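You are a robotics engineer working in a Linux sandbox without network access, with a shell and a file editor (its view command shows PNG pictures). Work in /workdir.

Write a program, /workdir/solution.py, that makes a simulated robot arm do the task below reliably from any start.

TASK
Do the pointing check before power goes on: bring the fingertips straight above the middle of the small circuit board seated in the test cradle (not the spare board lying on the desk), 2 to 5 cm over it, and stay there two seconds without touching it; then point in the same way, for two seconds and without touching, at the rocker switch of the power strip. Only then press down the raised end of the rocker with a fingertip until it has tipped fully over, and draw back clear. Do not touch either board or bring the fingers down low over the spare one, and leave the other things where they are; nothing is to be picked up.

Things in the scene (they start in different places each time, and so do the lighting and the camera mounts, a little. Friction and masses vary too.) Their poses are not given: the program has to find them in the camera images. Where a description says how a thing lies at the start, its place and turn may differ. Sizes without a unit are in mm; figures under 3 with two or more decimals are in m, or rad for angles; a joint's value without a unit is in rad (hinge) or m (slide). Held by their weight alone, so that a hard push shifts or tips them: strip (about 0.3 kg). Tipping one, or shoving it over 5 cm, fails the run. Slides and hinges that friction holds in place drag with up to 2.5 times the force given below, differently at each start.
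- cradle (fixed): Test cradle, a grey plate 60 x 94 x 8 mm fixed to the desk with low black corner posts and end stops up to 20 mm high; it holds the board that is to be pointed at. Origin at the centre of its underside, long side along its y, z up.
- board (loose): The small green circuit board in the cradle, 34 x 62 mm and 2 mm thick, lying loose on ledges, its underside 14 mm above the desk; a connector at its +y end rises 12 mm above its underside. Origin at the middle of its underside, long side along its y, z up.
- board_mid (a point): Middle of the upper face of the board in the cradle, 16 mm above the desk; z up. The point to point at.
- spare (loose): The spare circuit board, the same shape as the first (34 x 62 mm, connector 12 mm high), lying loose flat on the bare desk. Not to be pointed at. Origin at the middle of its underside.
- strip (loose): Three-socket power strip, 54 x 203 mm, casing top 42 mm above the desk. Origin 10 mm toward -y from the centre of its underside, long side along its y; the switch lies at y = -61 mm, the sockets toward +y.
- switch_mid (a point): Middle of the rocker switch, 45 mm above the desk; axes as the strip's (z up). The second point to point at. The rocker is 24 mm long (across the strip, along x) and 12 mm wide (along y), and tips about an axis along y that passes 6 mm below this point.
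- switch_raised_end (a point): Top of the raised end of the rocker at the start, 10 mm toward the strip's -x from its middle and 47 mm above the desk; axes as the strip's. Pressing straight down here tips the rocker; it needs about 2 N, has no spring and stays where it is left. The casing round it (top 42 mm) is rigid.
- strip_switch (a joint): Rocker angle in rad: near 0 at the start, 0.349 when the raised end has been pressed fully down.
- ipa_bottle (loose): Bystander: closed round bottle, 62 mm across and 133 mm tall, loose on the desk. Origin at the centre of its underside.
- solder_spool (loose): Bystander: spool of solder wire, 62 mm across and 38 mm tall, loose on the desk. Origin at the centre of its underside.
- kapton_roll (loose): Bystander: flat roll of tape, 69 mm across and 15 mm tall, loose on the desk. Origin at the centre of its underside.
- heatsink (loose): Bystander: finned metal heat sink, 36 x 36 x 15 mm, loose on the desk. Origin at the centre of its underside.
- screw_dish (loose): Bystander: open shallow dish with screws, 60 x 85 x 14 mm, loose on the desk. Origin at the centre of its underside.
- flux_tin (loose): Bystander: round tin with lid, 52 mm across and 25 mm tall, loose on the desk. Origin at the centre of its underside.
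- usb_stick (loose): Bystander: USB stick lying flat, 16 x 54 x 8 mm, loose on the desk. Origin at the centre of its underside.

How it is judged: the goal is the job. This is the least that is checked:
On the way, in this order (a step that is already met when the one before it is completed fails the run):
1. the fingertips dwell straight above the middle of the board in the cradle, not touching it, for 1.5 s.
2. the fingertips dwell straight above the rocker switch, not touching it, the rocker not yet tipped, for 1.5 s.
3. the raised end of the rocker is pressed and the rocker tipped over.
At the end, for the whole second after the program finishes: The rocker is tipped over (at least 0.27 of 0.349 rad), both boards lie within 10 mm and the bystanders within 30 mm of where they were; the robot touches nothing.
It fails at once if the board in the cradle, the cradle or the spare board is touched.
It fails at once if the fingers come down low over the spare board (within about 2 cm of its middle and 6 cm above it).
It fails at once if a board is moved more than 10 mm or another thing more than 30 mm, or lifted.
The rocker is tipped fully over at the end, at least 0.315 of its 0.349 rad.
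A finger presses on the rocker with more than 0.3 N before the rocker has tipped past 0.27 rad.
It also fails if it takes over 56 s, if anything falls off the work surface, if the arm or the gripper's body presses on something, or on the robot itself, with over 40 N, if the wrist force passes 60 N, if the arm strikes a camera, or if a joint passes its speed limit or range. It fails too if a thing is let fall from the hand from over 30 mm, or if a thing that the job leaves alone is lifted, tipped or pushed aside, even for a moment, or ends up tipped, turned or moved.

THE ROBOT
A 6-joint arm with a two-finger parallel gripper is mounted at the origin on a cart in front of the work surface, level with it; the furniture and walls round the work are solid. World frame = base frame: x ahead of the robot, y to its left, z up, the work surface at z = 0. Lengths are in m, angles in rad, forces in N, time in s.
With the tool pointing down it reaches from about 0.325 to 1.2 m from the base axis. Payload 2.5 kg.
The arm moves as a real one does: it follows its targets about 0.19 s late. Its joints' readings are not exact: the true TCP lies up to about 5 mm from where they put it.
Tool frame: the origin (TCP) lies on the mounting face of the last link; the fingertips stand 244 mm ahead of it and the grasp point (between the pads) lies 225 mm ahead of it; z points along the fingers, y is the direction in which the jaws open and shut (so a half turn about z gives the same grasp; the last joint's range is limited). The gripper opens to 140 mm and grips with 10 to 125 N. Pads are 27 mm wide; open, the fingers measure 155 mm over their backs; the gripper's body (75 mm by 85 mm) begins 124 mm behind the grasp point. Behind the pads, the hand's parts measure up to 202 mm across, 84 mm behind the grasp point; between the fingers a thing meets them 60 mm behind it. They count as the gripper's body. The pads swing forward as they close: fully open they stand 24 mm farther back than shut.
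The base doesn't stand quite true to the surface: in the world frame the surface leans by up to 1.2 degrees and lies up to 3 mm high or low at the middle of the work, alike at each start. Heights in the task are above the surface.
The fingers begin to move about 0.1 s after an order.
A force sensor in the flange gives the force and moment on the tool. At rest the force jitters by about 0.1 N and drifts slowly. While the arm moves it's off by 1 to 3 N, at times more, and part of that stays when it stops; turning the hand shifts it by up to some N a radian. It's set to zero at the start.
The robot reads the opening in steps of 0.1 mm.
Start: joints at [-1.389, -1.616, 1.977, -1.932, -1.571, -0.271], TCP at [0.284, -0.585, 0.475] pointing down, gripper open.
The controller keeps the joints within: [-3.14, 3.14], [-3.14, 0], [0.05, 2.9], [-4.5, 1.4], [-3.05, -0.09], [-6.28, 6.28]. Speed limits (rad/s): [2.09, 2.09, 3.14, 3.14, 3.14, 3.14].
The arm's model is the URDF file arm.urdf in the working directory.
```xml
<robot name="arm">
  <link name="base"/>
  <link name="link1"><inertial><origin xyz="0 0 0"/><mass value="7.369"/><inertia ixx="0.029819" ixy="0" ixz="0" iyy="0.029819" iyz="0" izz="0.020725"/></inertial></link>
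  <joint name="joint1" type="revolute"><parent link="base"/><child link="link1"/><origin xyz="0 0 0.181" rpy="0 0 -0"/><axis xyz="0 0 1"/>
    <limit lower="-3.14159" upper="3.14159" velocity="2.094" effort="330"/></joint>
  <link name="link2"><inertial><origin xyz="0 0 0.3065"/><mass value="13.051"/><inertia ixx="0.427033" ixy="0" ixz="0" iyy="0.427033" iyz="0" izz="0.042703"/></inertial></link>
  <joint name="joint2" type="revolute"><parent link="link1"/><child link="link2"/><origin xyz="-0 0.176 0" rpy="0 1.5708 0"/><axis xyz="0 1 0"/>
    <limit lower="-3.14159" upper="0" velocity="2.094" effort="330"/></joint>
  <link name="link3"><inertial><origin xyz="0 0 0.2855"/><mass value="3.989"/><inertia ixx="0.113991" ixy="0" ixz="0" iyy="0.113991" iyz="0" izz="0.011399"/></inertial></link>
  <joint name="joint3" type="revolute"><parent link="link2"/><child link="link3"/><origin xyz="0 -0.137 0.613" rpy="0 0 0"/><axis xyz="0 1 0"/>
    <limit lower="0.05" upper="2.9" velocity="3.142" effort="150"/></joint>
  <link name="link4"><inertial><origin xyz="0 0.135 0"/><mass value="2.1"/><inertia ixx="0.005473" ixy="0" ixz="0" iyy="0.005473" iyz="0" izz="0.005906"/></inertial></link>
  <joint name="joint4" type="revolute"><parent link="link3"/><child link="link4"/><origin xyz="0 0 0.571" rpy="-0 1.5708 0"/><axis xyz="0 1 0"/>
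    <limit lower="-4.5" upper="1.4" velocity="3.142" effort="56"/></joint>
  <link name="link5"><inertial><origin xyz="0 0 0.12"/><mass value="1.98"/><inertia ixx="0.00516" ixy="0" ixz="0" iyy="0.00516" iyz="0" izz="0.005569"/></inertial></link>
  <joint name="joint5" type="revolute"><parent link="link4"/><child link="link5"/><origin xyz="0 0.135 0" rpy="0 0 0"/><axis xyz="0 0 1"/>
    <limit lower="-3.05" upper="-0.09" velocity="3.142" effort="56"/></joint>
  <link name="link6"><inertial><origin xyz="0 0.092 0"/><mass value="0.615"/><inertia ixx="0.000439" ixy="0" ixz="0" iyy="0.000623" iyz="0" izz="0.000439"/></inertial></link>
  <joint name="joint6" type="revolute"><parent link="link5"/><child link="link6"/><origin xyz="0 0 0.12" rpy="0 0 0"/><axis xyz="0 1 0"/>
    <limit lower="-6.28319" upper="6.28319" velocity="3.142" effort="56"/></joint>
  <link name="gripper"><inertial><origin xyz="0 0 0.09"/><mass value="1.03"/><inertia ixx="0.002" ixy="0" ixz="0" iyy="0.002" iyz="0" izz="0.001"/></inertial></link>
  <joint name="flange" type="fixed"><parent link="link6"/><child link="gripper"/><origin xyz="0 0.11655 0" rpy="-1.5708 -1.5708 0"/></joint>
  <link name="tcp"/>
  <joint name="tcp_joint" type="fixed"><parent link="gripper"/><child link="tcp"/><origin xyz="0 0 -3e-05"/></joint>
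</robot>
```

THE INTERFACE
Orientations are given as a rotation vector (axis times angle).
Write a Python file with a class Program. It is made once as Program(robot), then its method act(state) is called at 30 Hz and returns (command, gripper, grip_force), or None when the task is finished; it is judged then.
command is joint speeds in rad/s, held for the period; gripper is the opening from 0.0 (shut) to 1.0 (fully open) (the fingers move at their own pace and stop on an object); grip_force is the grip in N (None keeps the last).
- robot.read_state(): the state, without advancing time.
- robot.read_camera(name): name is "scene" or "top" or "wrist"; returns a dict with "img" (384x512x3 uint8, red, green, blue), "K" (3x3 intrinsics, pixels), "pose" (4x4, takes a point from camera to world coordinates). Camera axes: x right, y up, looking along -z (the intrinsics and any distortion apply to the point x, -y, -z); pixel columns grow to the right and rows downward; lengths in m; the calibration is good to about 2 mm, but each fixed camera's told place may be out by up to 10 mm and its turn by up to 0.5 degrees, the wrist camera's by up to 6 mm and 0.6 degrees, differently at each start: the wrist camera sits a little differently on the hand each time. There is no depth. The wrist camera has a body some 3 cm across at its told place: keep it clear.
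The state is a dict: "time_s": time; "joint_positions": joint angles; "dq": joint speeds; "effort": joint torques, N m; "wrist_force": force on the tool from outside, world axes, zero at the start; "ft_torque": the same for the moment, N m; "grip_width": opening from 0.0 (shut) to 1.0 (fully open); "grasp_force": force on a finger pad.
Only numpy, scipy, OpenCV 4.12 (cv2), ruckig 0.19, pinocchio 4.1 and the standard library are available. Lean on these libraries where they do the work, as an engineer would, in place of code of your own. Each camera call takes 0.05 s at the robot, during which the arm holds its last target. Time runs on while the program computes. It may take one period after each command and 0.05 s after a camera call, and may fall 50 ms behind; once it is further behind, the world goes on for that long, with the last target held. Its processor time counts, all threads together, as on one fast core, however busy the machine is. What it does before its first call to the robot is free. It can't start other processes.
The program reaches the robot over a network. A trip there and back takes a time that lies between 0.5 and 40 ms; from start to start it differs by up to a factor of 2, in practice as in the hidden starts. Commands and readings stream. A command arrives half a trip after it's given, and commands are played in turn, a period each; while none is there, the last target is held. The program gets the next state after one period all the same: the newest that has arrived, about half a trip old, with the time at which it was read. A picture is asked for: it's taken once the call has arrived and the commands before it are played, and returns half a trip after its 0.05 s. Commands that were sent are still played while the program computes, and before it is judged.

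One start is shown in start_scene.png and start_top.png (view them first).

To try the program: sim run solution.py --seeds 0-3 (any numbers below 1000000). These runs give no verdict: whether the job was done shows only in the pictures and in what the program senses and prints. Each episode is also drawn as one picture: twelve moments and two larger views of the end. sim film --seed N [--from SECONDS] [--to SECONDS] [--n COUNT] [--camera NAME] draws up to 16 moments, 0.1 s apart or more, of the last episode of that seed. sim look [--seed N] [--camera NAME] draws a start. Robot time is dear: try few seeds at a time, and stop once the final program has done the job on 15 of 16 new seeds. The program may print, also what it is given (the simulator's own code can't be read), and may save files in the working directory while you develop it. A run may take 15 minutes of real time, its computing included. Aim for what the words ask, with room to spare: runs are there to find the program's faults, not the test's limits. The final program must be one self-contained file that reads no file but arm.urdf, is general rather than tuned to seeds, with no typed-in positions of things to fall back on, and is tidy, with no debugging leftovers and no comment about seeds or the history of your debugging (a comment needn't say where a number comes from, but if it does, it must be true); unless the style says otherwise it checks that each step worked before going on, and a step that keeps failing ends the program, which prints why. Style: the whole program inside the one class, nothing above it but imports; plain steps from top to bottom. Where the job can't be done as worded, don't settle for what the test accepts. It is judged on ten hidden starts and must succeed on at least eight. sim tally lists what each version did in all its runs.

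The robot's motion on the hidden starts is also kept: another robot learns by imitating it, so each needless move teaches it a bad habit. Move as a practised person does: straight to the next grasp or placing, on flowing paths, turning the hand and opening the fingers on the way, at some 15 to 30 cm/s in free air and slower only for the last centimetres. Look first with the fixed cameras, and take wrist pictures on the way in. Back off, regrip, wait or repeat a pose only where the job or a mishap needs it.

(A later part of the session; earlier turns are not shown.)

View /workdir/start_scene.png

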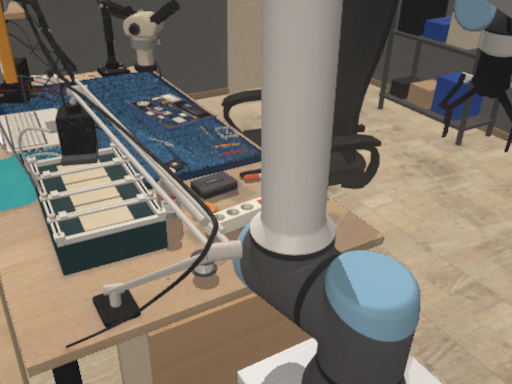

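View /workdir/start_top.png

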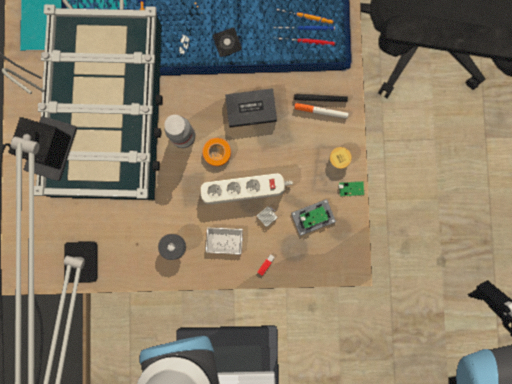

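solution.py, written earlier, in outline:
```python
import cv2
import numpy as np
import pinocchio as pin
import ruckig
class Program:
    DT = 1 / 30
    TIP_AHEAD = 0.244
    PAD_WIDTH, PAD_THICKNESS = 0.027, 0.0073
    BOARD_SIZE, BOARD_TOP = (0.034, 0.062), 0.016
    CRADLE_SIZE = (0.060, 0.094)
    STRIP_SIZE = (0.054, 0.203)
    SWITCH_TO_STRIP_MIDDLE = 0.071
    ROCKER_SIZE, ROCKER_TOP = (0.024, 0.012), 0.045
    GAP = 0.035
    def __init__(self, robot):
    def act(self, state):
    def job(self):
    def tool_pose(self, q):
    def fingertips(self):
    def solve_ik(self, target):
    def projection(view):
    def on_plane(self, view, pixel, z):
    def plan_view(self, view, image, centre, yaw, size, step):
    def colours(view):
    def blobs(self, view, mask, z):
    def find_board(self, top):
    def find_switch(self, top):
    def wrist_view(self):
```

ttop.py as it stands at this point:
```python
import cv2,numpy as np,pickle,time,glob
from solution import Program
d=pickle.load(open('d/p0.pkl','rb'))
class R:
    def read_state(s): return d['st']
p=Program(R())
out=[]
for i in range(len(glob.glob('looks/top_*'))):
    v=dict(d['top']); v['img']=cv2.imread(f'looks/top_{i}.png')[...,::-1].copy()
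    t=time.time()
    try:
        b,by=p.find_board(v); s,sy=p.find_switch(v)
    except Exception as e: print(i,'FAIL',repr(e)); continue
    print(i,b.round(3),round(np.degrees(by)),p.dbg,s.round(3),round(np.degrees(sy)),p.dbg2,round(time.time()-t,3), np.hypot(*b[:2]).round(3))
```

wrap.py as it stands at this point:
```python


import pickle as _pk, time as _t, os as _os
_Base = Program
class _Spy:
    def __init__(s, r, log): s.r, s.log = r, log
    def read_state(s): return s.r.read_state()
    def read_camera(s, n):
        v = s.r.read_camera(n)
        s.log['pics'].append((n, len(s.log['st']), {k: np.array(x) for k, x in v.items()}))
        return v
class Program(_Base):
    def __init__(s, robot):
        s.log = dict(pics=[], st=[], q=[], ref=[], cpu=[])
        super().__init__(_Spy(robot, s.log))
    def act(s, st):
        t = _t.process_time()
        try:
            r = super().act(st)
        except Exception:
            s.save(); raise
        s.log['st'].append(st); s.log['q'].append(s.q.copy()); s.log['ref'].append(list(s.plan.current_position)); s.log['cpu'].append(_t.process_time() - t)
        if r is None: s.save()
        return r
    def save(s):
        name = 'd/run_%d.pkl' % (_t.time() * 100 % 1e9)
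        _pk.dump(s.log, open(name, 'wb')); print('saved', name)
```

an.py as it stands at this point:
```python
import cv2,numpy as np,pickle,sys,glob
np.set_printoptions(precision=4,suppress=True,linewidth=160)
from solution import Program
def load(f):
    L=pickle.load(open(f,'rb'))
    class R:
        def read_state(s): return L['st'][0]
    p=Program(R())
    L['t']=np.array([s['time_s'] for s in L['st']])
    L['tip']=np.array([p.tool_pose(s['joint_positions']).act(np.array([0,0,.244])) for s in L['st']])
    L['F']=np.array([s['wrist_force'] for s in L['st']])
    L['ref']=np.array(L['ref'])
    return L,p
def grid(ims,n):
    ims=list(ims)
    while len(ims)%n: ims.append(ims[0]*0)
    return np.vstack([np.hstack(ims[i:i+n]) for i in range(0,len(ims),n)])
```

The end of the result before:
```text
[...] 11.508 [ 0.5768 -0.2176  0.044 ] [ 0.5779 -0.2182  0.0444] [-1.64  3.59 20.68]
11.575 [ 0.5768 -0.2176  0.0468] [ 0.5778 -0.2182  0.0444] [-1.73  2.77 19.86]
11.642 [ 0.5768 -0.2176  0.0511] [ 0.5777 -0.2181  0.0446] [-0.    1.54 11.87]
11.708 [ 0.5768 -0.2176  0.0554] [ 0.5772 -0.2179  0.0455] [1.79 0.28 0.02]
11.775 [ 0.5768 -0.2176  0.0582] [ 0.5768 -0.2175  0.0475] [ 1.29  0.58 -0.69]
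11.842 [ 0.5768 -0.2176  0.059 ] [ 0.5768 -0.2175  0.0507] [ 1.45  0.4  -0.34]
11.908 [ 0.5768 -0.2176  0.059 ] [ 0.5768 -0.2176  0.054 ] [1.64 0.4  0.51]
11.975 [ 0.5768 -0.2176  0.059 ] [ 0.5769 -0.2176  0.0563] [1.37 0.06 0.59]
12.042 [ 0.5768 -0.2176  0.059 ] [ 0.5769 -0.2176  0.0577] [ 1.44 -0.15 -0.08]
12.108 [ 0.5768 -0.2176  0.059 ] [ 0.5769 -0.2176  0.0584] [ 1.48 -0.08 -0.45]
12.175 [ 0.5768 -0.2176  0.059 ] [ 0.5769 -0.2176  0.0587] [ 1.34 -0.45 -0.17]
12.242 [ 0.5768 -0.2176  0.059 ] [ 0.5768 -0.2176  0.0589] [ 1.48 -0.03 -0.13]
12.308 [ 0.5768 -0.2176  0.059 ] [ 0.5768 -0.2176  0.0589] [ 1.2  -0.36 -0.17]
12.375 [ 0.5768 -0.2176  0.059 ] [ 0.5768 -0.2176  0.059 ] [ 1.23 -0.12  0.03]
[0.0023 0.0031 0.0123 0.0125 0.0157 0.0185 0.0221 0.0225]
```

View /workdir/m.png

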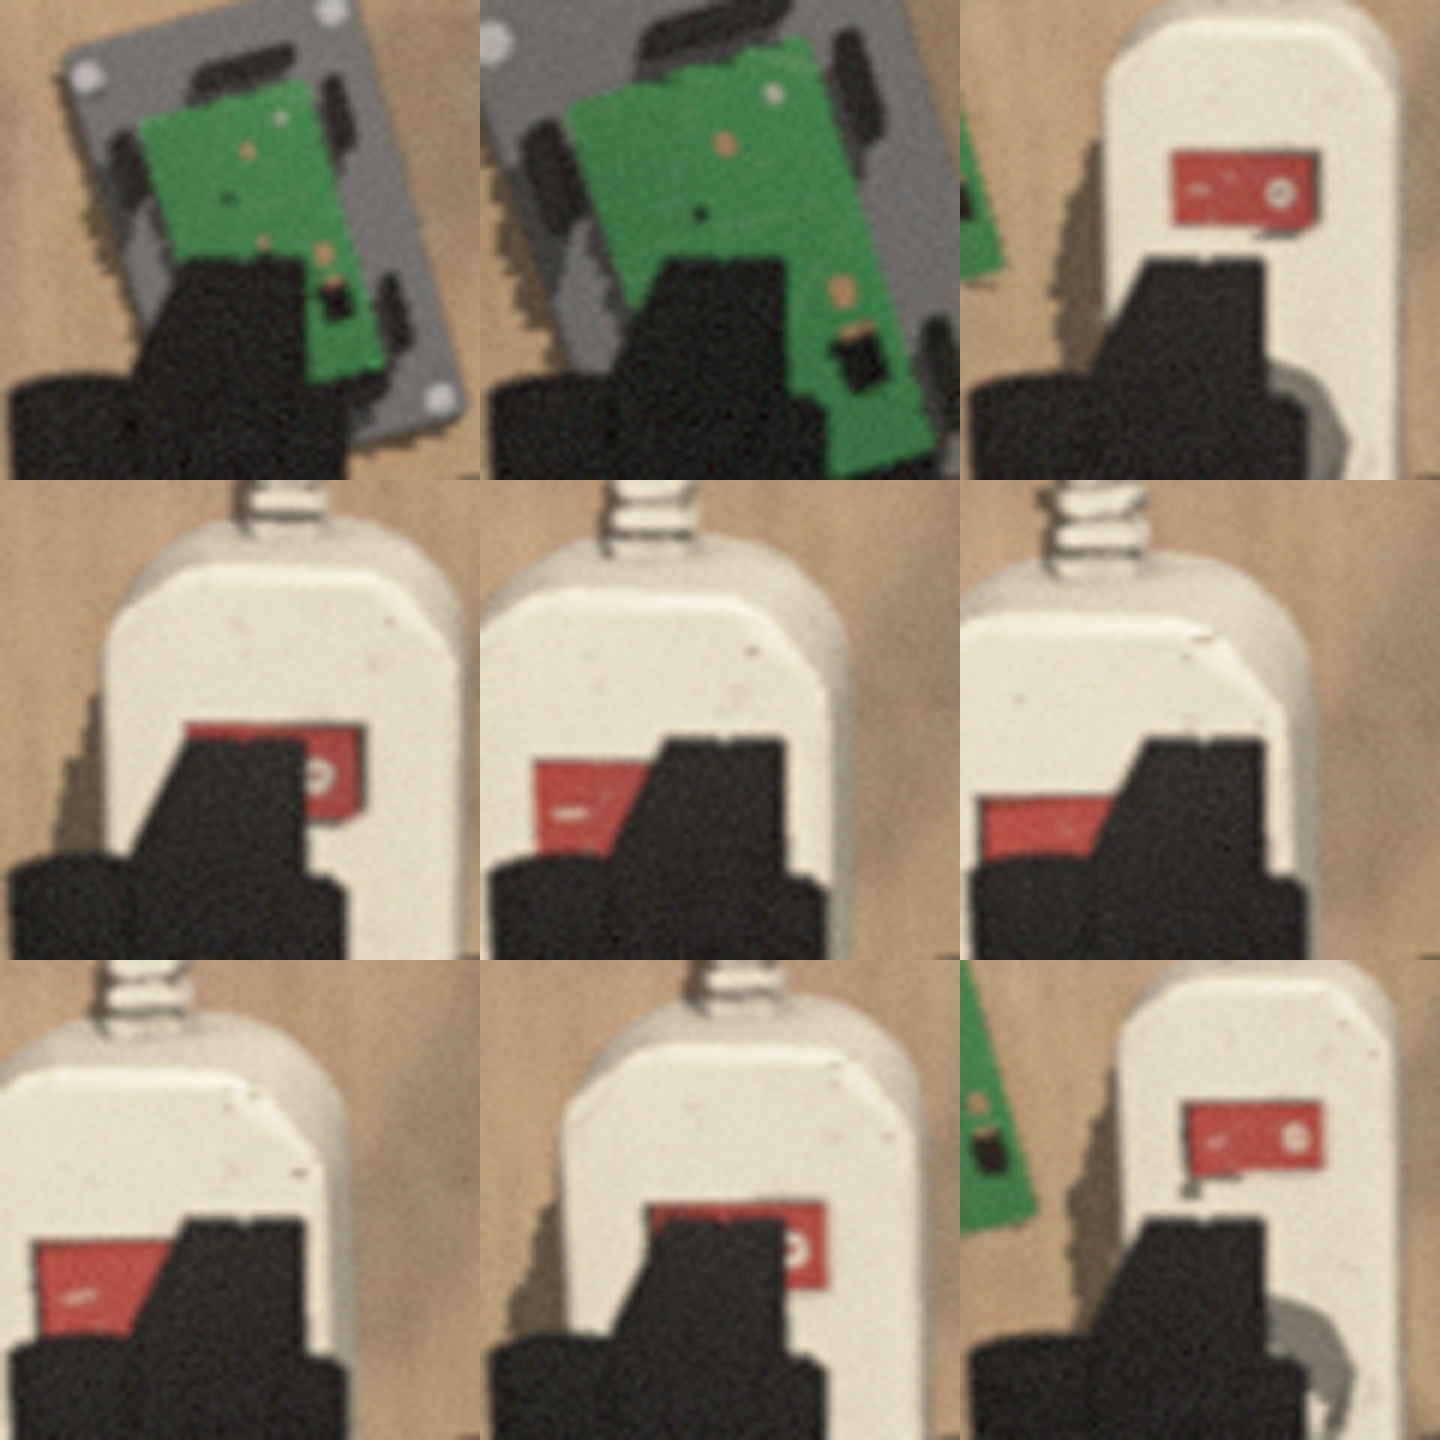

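```bash
cd /workdir; cat > solution.py <<'E'
import cv2
import numpy as np
import pinocchio as pin
import ruckig


class Program:
    """Point at the board in the cradle, point at the rocker switch, then press the rocker over.

    The top camera finds both roughly. The wrist camera, aligned on the shut fingertips in its own
    picture, refines each on the way in. The press ends on the force of the rocker's stop.
    Places are those of the fingertips, with the hand pointing down. Units: m, rad, N, s.
    """

    DT = 1 / 30
    TIP_AHEAD = 0.244
    PAD_WIDTH, PAD_THICKNESS = 0.027, 0.0073

    BOARD_SIZE, BOARD_TOP = (0.034, 0.062), 0.016
    CRADLE_SIZE = (0.060, 0.094)
    STRIP_SIZE, SWITCH_TO_STRIP_MIDDLE = (0.054, 0.203), 0.071
    ROCKER_SIZE, ROCKER_TOP = (0.024, 0.012), 0.045
    RAISED_END = np.array([-0.010, 0.0, 0.002])   # from the rocker's middle, in the strip's axes

    TRAVEL_HEIGHT = 0.14                          # well clear of the spare board
    POINTING_GAP, POINTING_TOLERANCE, POINTING_TIME = 0.035, 0.004, 2.1
    TOUCH_FORCE, STOP_FORCE, BUMP_FORCE = 1.5, 11.0, 30.0
    COLOURED = 0.22                               # greenness or redness above which a pixel counts
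    TRIES = 3

    class Failed(Exception):
        """A step of the job could not be done."""

    def __init__(self, robot):
        cv2.setNumThreads(1)
        self.model = pin.buildModelFromUrdf("arm.urdf")
        self.data = self.model.createData()
        self.tcp = self.model.getFrameId("tcp")

        self.robot = robot
        self.state = robot.read_state()
        self.q = np.array(self.state["joint_positions"], float)
        tool = self.tool_pose(self.q)
        self.camera_mount = tool.inverse().homogeneous @ robot.read_camera("wrist")["pose"]

        # The steps set the goal (x, y, z, yaw); ruckig blends the motion towards it.
        self.goal = np.append(self.fingertips(), pin.rpy.matrixToRpy(tool.rotation)[2])
        self.ruckig = ruckig.Ruckig(4, self.DT)
        self.path, self.next_point = ruckig.InputParameter(4), ruckig.OutputParameter(4)
        self.path.current_position = self.goal.tolist()
        self.path.max_velocity = [0.22, 0.22, 0.2, 1.0]
        self.path.max_acceleration = [0.7, 0.7, 0.7, 2.5]
        self.path.max_jerk = [5.0, 5.0, 5.0, 20.0]
        self.steps = self.job()

    def act(self, state):
        self.state = state
        try:
            next(self.steps)
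        except StopIteration:
            return None
        except self.Failed as why:
            print(f"Stopped: {why}.")
            return None
        self.path.target_position = self.goal.tolist()
        self.ruckig.update(self.path, self.next_point)
        self.next_point.pass_to_input(self.path)
        q = self.solve_ik(np.array(self.next_point.new_position))
        speeds, self.q = (q - self.q) / self.DT, q
        return speeds, 0.0, 40.0

    # ---------------------------------------------------------------- the job

    def job(self):
        # 1. Find the board in the cradle and the switch from above.
        (rough_board, board_yaw), (switch, strip_yaw) = self.survey()

        # 2. Point at the board. On the way, shut the fingers and line them up along the rocker.
        hand_yaw = strip_yaw + np.pi / 2
        self.goal[3] = hand_yaw + np.pi * np.round((self.goal[3] - hand_yaw) / np.pi)
        self.head_for([*rough_board[:2], self.TRAVEL_HEIGHT], straight=True)
        board = yield from self.point_at("board", rough_board, board_yaw, self.BOARD_SIZE,
                                         self.greenness, look_from=0.012)

        # 3. Arc over to the switch and point at it. The top camera is off alike for both.
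        switch = switch + board - rough_board
        self.head_for([*board[:2], self.TRAVEL_HEIGHT])
        yield from self.until(lambda: self.path.current_position[2] > board[2] + self.POINTING_GAP + 0.005)
        self.head_for([*switch[:2], self.TRAVEL_HEIGHT])
        switch = yield from self.point_at("switch", switch, strip_yaw, self.ROCKER_SIZE,
                                          self.redness, look_from=0.008)

        # 4. Press the raised end, draw back, and see that the rocker has tipped.
        for _ in range(self.TRIES):
            met_stop = yield from self.press(switch, strip_yaw)
            self.head_for([*self.goal[:2], self.TRAVEL_HEIGHT])
            yield from self.arrive()
            view = self.wrist_view()
            switch = self.locate(view, switch, strip_yaw, self.ROCKER_SIZE, self.redness)
            if switch is None:
                raise self.Failed("the rocker is not to be seen after the press")
            if met_stop and self.rocker_tipped(view, switch, strip_yaw):
                print("Done: pointed at the board and at the switch, and tipped the rocker over.")
                return
        raise self.Failed("the rocker did not tip over")

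    def survey(self):
        """Place and yaw of the board in the cradle and of the switch, from the top camera."""
        for _ in range(self.TRIES):
            top = self.robot.read_camera("top")
            board, switch = self.find_board(top), self.find_switch(top)
            if board and switch:
                return board, switch
        raise self.Failed(f"the top camera does not show the {'switch' if board else 'board in the cradle'}")

    def point_at(self, name, target, yaw, size, colour, look_from):
        """Curve down over the target being approached, dwell there, and return its refined place."""
        gap = np.array([0, 0, self.POINTING_GAP])
        yield from self.until(lambda: self.distance_across(target) < 0.04)
        self.head_for(target + gap)

        # The hand hides the target until it is nearly above it.
        yield from self.until(lambda: self.distance_across(target) < look_from)
        seen = self.locate(self.wrist_view(), target, yaw, size, colour)

        for _ in range(self.TRIES):
            if seen is not None:
                target = seen
            self.head_for(target + gap)
            yield from self.arrive()
            end = self.state["time_s"] + self.POINTING_TIME
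            seen = self.locate(self.wrist_view(), target, yaw, size, colour)
            if seen is not None and self.distance_across(seen) < self.POINTING_TOLERANCE:
                yield from self.until(lambda: self.state["time_s"] >= end)
                return (target + seen) / 2
        raise self.Failed(f"the wrist camera does not show the {name} under the fingertips")

    def press(self, switch, yaw):
        """Press straight down on the raised end; return whether a firm stop was met."""
        # One fingertip goes on the raised end and the other outside it, so that none spans the pivot.
        spot = switch + self.turn(yaw) @ (self.RAISED_END - [self.PAD_THICKNESS / 2, 0, 0])
        unloaded, slow_from = [], spot[2] + 0.010
        self.head_for([*spot[:2], slow_from])
        while self.path.current_position[2] > slow_from + 0.001:
            unloaded.append(self.state["wrist_force"][2])
            yield
        zero = np.median(unloaded)

        while self.goal[2] > spot[2] - 0.016:
            force = self.state["wrist_force"][2] - zero
            if force > self.STOP_FORCE:
                return True
            self.goal[2] -= (0.004 if force > self.TOUCH_FORCE else 0.012) * self.DT
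            yield
        return False

    # ---------------------------------------------------------------- motion

    def head_for(self, place, straight=False):
        """Set the goal. Unless the path is to be straight, the height changes at its own pace."""
        self.goal[:3] = place
        together, alone = ruckig.Synchronization.Time, ruckig.Synchronization.No
        self.path.per_dof_synchronization = [together, together, together if straight else alone, together]

    def until(self, done, timeout=6.0):
        """Let the motion run until done() holds."""
        deadline = self.state["time_s"] + timeout
        while not done():
            if self.state["time_s"] > deadline:
                raise self.Failed("the arm did not get to its goal")
            if np.linalg.norm(self.state["wrist_force"]) > self.BUMP_FORCE and self.goal[2] < self.fingertips()[2]:
                raise self.Failed("the hand bumped into something")
            yield

    def arrive(self):
        yield
        yield from self.until(lambda: np.linalg.norm(self.fingertips() - self.goal[:3]) < 0.002)

    def distance_across(self, place):
        return np.linalg.norm(self.fingertips()[:2] - place[:2])

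    def fingertips(self):
        tool = self.tool_pose(np.array(self.state["joint_positions"], float))
        return tool.act(np.array([0, 0, self.TIP_AHEAD]))

    def tool_pose(self, q):
        pin.framesForwardKinematics(self.model, self.data, q)
        return self.data.oMf[self.tcp].copy()

    def solve_ik(self, point):
        """Joint angles, near the last ones, for the fingertips at (x, y, z, yaw)."""
        wanted = pin.SE3(pin.rpy.rpyToMatrix(np.pi, 0, point[3]), point[:3] + [0, 0, self.TIP_AHEAD])
        q = self.q.copy()
        for _ in range(3):
            error = pin.log6(self.tool_pose(q).actInv(wanted)).vector
            q += np.linalg.solve(pin.computeFrameJacobian(self.model, self.data, q, self.tcp), error)
        return q

    # ---------------------------------------------------------------- top camera

    def find_board(self, top):
        """The board-sized green patch with a grey plate round it, as (place, yaw), or None."""
        pale, best, found = self.paleness(top), 0.12, None
        for centre, yaw, size in self.blobs(top, self.greenness(top), self.BOARD_TOP):
            if np.abs(size - self.BOARD_SIZE).max() < 0.013:
                plate = self.plan_view(top, pale, centre, yaw, np.subtract(self.CRADLE_SIZE, 0.004), 0.002)
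                desk = self.plan_view(top, pale, centre, yaw, np.add(self.CRADLE_SIZE, 0.030), 0.002)
                contrast = np.median(self.rim(plate, 4)) - np.median(self.rim(desk, 4))
                if contrast > best:
                    best, found = contrast, (centre, yaw)
        return found

    def find_switch(self, top):
        """The rocker-sized red patch on a pale strip, as (place, the strip's yaw), or None."""
        pale, best, found = self.paleness(top), 0.07, None
        for centre, _, size in self.blobs(top, self.redness(top), self.ROCKER_TOP):
            if np.abs(size - sorted(self.ROCKER_SIZE)).max() < 0.010:
                for yaw in np.radians(np.arange(-180, 180, 2)):
                    middle = centre + self.SWITCH_TO_STRIP_MIDDLE * self.turn(yaw)[:, 1]
                    strip = self.plan_view(top, pale, middle, yaw, np.add(self.STRIP_SIZE, 0.016), 0.004)
                    contrast = strip[2:-2, 2:-2].mean() - self.rim(strip, 2).mean()
                    if contrast > best:
                        best, found = contrast, (centre, yaw)
        return found

    def blobs(self, view, colour, height):
        """Centre, yaw (long side along y) and size of each coloured patch, taken to lie at a height."""
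        mask = (colour > self.COLOURED).astype(np.uint8)
        for contour in cv2.findContours(mask, cv2.RETR_LIST, cv2.CHAIN_APPROX_SIMPLE)[0]:
            if cv2.contourArea(contour) >= 8:
                a, b, c, _ = (self.on_plane(view, p, height) for p in cv2.boxPoints(cv2.minAreaRect(contour)))
                short, long = sorted((b - a, c - b), key=np.linalg.norm)
                yield (a + c) / 2, np.arctan2(-long[0], long[1]), np.linalg.norm([short, long], axis=1)

    # ---------------------------------------------------------------- wrist camera

    def wrist_view(self):
        """A wrist picture, its pose corrected by the shut fingertips, with a mask of what they leave visible."""
        view = self.robot.read_camera("wrist")
        x, y, z = self.PAD_WIDTH / 2, self.PAD_THICKNESS, self.TIP_AHEAD
        pad_corners = np.array([[x, -y, z - 0.06, 1], [x, -y, z, 1], [x, y, z, 1], [x, y, z - 0.06, 1]])
        projected = pad_corners @ self.projection(view["K"], self.camera_mount).T
        outline, depth = projected[:, :2] / projected[:, 2:], projected[1, 2]
        tip = outline[1:3].mean(axis=0)

        # Slide the expected outline of the pads over the picture until it meets their dark edges.
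        zoom, half, reach = 4, 16, 16
        pads = np.zeros((2 * half * zoom + 1,) * 2, np.float32)
        cv2.fillConvexPoly(pads, np.round((outline - tip + half) * zoom).astype(np.int32), 1)
        edges = cv2.GaussianBlur(pads, (0, 0), 1.5 * zoom) - pads
        patch = cv2.warpAffine(self.brightness(view), np.c_[np.eye(2) / zoom, tip - half - reach],
                               (2 * (half + reach) * zoom + 1,) * 2, flags=cv2.INTER_LINEAR | cv2.WARP_INVERSE_MAP)
        match = cv2.matchTemplate(np.sqrt(patch), edges - edges.mean(), cv2.TM_CCORR)
        shift = np.array(cv2.minMaxLoc(match)[3]) / zoom - reach

        pose = np.array(view["pose"])
        pose[:3, 3] += pose[:3, :2] @ (shift * [-1, 1]) * depth / view["K"][0, 0]
        visible = np.ones(view["img"].shape[:2], np.float32)
        cv2.fillConvexPoly(visible, np.round(outline + shift).astype(np.int32), 0)
        visible[int(tip[1] + shift[1]) + half:] = 0
        return {**view, "pose": pose, "visible": cv2.erode(visible, None)}

    def locate(self, view, guess, yaw, size, colour):
        """Middle of the coloured, perhaps partly hidden rectangle near the guess, or None."""
        step, reach = 0.0004, 0.03
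        evidence = np.clip((colour(view) - self.COLOURED) / 0.12, -1, 1) * view["visible"]
        nx, ny = (round(side / (2 * step)) for side in size)
        fits = []
        for angle in yaw + np.radians([-4, -2, 0, 2, 4]):
            patch = self.plan_view(view, evidence, guess, angle, np.add(size, 2 * reach), step)
            fits.append((cv2.blur(patch, (2 * nx + 1, 2 * ny + 1))[ny:-ny, nx:-nx], angle))
        score, angle = max(fits, key=lambda fit: fit[0].max())
        if score.max() < 0.06:
            return None
        row, column = np.argwhere(score > score.max() - 0.01).mean(axis=0) - np.array(score.shape) // 2
        return guess + self.turn(angle) @ [column * step, row * step, 0]

    def rocker_tipped(self, view, switch, yaw):
        """The casing's dark slot shows at the rocker's raised end; tipped over, that is the +x end."""
        profile = self.plan_view(view, self.brightness(view), switch, yaw, (0.030, 0.006), 0.0005).mean(axis=0)
        pressed_end, other_end = profile[:10].min(), profile[-10:].min()
        return other_end < 0.9 * pressed_end

    # ---------------------------------------------------------------- picture tools

    @staticmethod
    def turn(yaw):
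        return pin.rpy.rpyToMatrix(0, 0, yaw)

    @staticmethod
    def projection(intrinsics, pose):
        return intrinsics @ np.diag([1, -1, -1]) @ np.linalg.inv(pose)[:3]

    def on_plane(self, view, pixel, height):
        p = self.projection(view["K"], view["pose"])
        x, y, w = np.linalg.solve(np.c_[p[:, :2], p[:, 2] * height + p[:, 3]], [*pixel, 1])
        return np.array([x / w, y / w, height])

    def plan_view(self, view, image, centre, yaw, size, step):
        """The image resampled on a level grid round centre: columns along its x, rows along its y."""
        count = 2 * np.round(np.array(size) / (2 * step)).astype(int) + 1
        axes = self.turn(yaw)[:, :2] * step
        grid = np.vstack([np.c_[axes, centre - axes @ (count // 2)], [0, 0, 1]])
        return cv2.warpPerspective(image, self.projection(view["K"], view["pose"]) @ grid, count.tolist(),
                                   flags=cv2.INTER_LINEAR | cv2.WARP_INVERSE_MAP)

    @staticmethod
    def rim(patch, width):
        return patch[np.pad(np.zeros(np.subtract(patch.shape, 2 * width), bool), width, constant_values=True)]

    @staticmethod
    def channels(view):
        return cv2.split(view["img"].astype(np.float32) + 4)

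    def brightness(self, view):
        r, g, b = self.channels(view)
        return np.maximum(r, np.maximum(g, b))

    # The colour measures are ratios, so that they hold in shadow.

    def greenness(self, view):
        r, g, b = self.channels(view)
        return (g - np.maximum(r, b)) / g

    def redness(self, view):
        r, g, b = self.channels(view)
        return (r - 2 * g + np.minimum(g, b)) / r

    def paleness(self, view):
        r, _, b = self.channels(view)
        return np.minimum(b / r, 1)
E
sed -i 's/s.plan.current_position/s.path.current_position/' wrap.py
cat >> wrap.py <<'E'
    def locate(s, view, guess, yaw, size, colour):
        r = super().locate(view, guess, yaw, size, colour)
        s.log.setdefault('loc', []).append((len(s.log['pics']) - 1, guess, yaw, size, r))
        print('t %.2f z %.0f' % (s.state['time_s'], 1000 * s.fingertips()[2]), colour.__name__, None if r is None else ((r - guess)[:2] * 1000).round(1))
        return r
E
cat > ttop.py <<'E'
import cv2,numpy as np,pickle,time,glob
from solution import Program
d=pickle.load(open('d/p0.pkl','rb'))
class R:
    def read_state(s): return d['st']
    def read_camera(s,n): return d[n]
p=Program(R())
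for i in range(len(glob.glob('looks/top_*'))):
    v=dict(d['top']); v['img']=cv2.imread(f'looks/top_{i}.png')[...,::-1].copy()
    b=p.find_board(v); s=p.find_switch(v)
    if not(b and s): print(i,'FAIL',b,s); continue
    print(i,b[0][:2].round(2),s[0][:2].round(2),round(np.degrees(s[1])),end='; ')
E
sed -i "s/        def read_state(s): return L\['st'\]\[0\]/&\n        def read_camera(s,n): return L['pics'][0][2]/" an.py
cat > rep.py <<'E'
from an import *
import os
fs=sorted(glob.glob('d/run*'),key=os.path.getmtime)[-int(sys.argv[1]):] if len(sys.argv)==2 else sys.argv[1:]
ims=[]
for f in fs:
    L,p=load(f)
    pics=[x for x in L['pics'] if x[0]=='wrist'][1:]
    i0=pics[3][1]; F=L['F'][:,2]; z=L['tip'][:,2]*1000
    ip=np.argmax(F); zero=np.median(F[i0+60:ip-30]) if ip-30>i0+60 else F[i0]
    j=ip
    while F[j]-zero>7.5: j-=1
    k=j
    while max(F[k],F[k-1])-zero>1.0: k-=1
    sh=[]
    for (n,g,yaw,size,r) in L['loc']:
        p.robot.read_camera=lambda _,v=L['pics'][n][2]:v
        v=p.wrist_view(); sh.append((np.linalg.inv(L['pics'][n][2]['pose'])@v['pose'])[:2,3]*1000)
        if size[0]<.03:
            pr=p.plan_view(v,p.brightness(v),r,yaw,(.03,.006),.0005).mean(0); sh[-1]=np.r_[sh[-1],pr[-10:].min()/pr[:10].min()]
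        im=cv2.resize(v['img'][160:240,190:270,::-1],None,fx=4,fy=4,interpolation=cv2.INTER_CUBIC)
        if r is not None:
            c=[p.projection(v['K'],v['pose'])@np.r_[r+p.turn(yaw)@[a*size[0]/2,b*size[1]/2,0],1] for a,b in((-1,-1),(1,-1),(1,1),(-1,1))]
            for u in c: cv2.circle(im,tuple(((u[:2]/u[2]-[190,160]+.5)*4).astype(int).tolist()),2,(255,255,0),-1)
        ims.append(im)
    while len(ims)%5: ims.append(ims[0]*0)
    print(f[-13:],'T %.1f touch z %.1f stop z %.1f travel %.1f drag %.1f peak %.1f cpu %.3f'%(L['t'][-1],z[k],z[j],z[k]-z[j],np.median(F[k+1:j])-zero,F[ip]-zero,max(L['cpu'])),'xy',L['tip'][ip,:2].round(2),'tipspread',np.ptp([s[:2] for s in sh],axis=0).round(1),'cal',sh[2][:2].round(1),'slot before/after %.2f %.2f'%(sh[2][2],sh[-1][2]))
cv2.imwrite('m.png',grid(ims,5))
E
python ttop.py; echo; cat solution.py wrap.py > dev.py; sim run dev.py --seeds 0-3; python rep.py 4
```

View /workdir/m.png

```text
0 [ 0.51 -0.33] [ 0.61 -0.33] -8; 1 [ 0.46 -0.23] [ 0.61 -0.1 ] 12; 2 [ 0.55 -0.24] [ 0.67 -0.16] -6; 3 [ 0.51 -0.23] [ 0.67 -0.26] 4; 4 [ 0.5  -0.31] [ 0.66 -0.13] -6; 5 [ 0.54 -0.28] [ 0.66 -0.26] -2; 6 [ 0.45 -0.28] [ 0.67 -0.13] -2; 7 [ 0.53 -0.15] [ 0.7  -0.14] -4; 8 [ 0.42 -0.31] [ 0.56 -0.15] 8; 9 [ 0.5  -0.29] [ 0.65 -0.29] 8; 10 [ 0.48 -0.26] [ 0.64 -0.2 ] -4; 11 [ 0.5  -0.33] [ 0.5  -0.14] -10; 12 [ 0.45 -0.24] [ 0.58 -0.28] -8; 13 [ 0.59 -0.26] [ 0.7  -0.16] -2; 14 [ 0.42 -0.27] [ 0.61 -0.33] 10; 15 [ 0.54 -0.22] [ 0.62 -0.12] -8; 16 [ 0.45 -0.33] [ 0.63 -0.27] -2; 17 [ 0.54 -0.32] [ 0.68 -0.17] 0; 18 [ 0.51 -0.25] [ 0.61 -0.25] -8; 19 [ 0.47 -0.16] [ 0.63 -0.18] -6; 20 [ 0.54 -0.28] [ 0.61 -0.18] 2; 21 [ 0.43 -0.28] [ 0.54 -0.26] -8; 22 [ 0.53 -0.25] [ 0.66 -0.24] 4; 23 [ 0.49 -0.28] [ 0.59 -0.16] -10; 24 [ 0.61 -0.19] [ 0.71 -0.21] 2; 25 [ 0.46 -0.31] [ 0.6 -0.2] -2; 26 [ 0.56 -0.25] [ 0.67 -0.12] 8; 27 [ 0.45 -0.21] [ 0.66 -0.12] -4; 28 [ 0.49 -0.27] [ 0.67 -0.2 ] -8; 29 [ 0.4  -0.23] [ 0.57 -0.21] -4; 30 [ 0.47 -0.3 ] [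 0.58 -0.24] 2; 31 [ 0.47 -0.19] [ 0.58 -0.29] 2; 32 [ 0.42 -0.18] [ 0.58 -0.23] -4; 33 [ 0.55 -0.21] [ 0.64 -0.2 ] -4; 34 [ 0.48 -0.32] [ 0.54 -0.18] 6; 35 [ 0.42 -0.24] [ 0.54 -0.31] 8; 
seed 0: ran (12.86 s)
  peaks (forces smoothed over 0.04 s; joint_speed as a share of its limit): {'wrist_N': 15.9, 'joint_speed': 0.3}
  printed:
    t 1.73 z 144 greenness [-5.2  0.7]
    t 2.65 z 53 greenness [-0.5 -0.3]
    t 5.87 z 138 redness [-1.1 -3. ]
    t 6.59 z 81 redness [0.2 0.1]
    t 11.51 z 138 redness [ 1.5 -0.5]
    Done: pointed at the board and at the switch, and tipped the rocker over.
    saved d/run_921741607.pkl
seed 1: ran (13.82 s)
  peaks (forces smoothed over 0.04 s; joint_speed as a share of its limit): {'wrist_N': 17.45, 'joint_speed': 0.24}
  printed:
    t 2.13 z 143 greenness [  4.3 -12.3]
    t 2.98 z 52 greenness [0.2 0.3]
    t 6.51 z 140 redness [ 0.4 -3.7]
    t 7.26 z 81 redness [0.3 0.2]
    t 12.47 z 138 redness [ 1.1 -0. ]
    Done: pointed at the board and at the switch, and tipped the rocker over.
    saved d/run_921741655.pkl
seed 2: ran (13.69 s)
  peaks (forces smoothed over 0.04 s; joint_speed as a share of its limit): {'wrist_N': 16.24, 'joint_speed': 0.26}
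  printed:
    t 2.10 z 143 greenness [-10.3  -2.4]
    t 3.02 z 53 greenness [0.  0.1]
    t 6.41 z 140 redness [-0.4 -3.8]
    t 7.16 z 81 redness [ 1.  -0.4]
    t 12.34 z 138 redness [ 1.3 -0.4]
    Done: pointed at the board and at the switch, and tipped the rocker over.
    saved d/run_921741734.pkl
seed 3: ran (13.59 s)
  peaks (forces smoothed over 0.04 s; joint_speed as a share of its limit): {'wrist_N': 15.54, 'joint_speed': 0.21}
  printed:
    t 2.07 z 145 greenness [-1.6 10.1]
    t 2.96 z 52 greenness [-0.6 -0.8]
    t 6.47 z 139 redness [-2.2 -4. ]
    t 7.19 z 81 redness [ 0.2 -0.2]
    t 12.24 z 139 redness [ 2.2 -0.5]
    Done: pointed at the board and at the switch, and tipped the rocker over.
    saved d/run_921741632.pkl
seed 0 drawn, picture: /workdir/pics/film_7_0.png
seed 1 drawn, picture: /workdir/pics/film_7_1.png
seed 2 drawn, picture: /workdir/pics/film_7_2.png
seed 3 drawn, picture: /workdir/pics/film_7_3.png
4 run
921741607.pkl T 11.5 touch z 50.1 stop z 46.7 travel 3.5 drag 5.9 peak 16.0 cpu 0.030 xy [ 0.59 -0.33] tipspread [0.4 0.5] cal [-2.3  5.4] slot before/after 1.48 0.72
921741632.pkl T 12.2 touch z 48.9 stop z 45.5 travel 3.5 drag 5.1 peak 15.3 cpu 0.033 xy [ 0.63 -0.28] tipspread [0.2 0.4] cal [-0.5  1.8] slot before/after 1.35 0.85
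921741655.pkl T 12.5 touch z 47.7 stop z 43.9 travel 3.8 drag 5.5 peak 17.1 cpu 0.032 xy [ 0.57 -0.14] tipspread [0.4 0.4] cal [3.6 4.1] slot before/after 1.61 0.76
921741734.pkl T 12.3 touch z 47.7 stop z 44.2 travel 3.5 drag 5.5 peak 16.9 cpu 0.034 xy [ 0.63 -0.18] tipspread [0.  0.2] cal [-2.5  5.2] slot before/after 1.64 0.71
```

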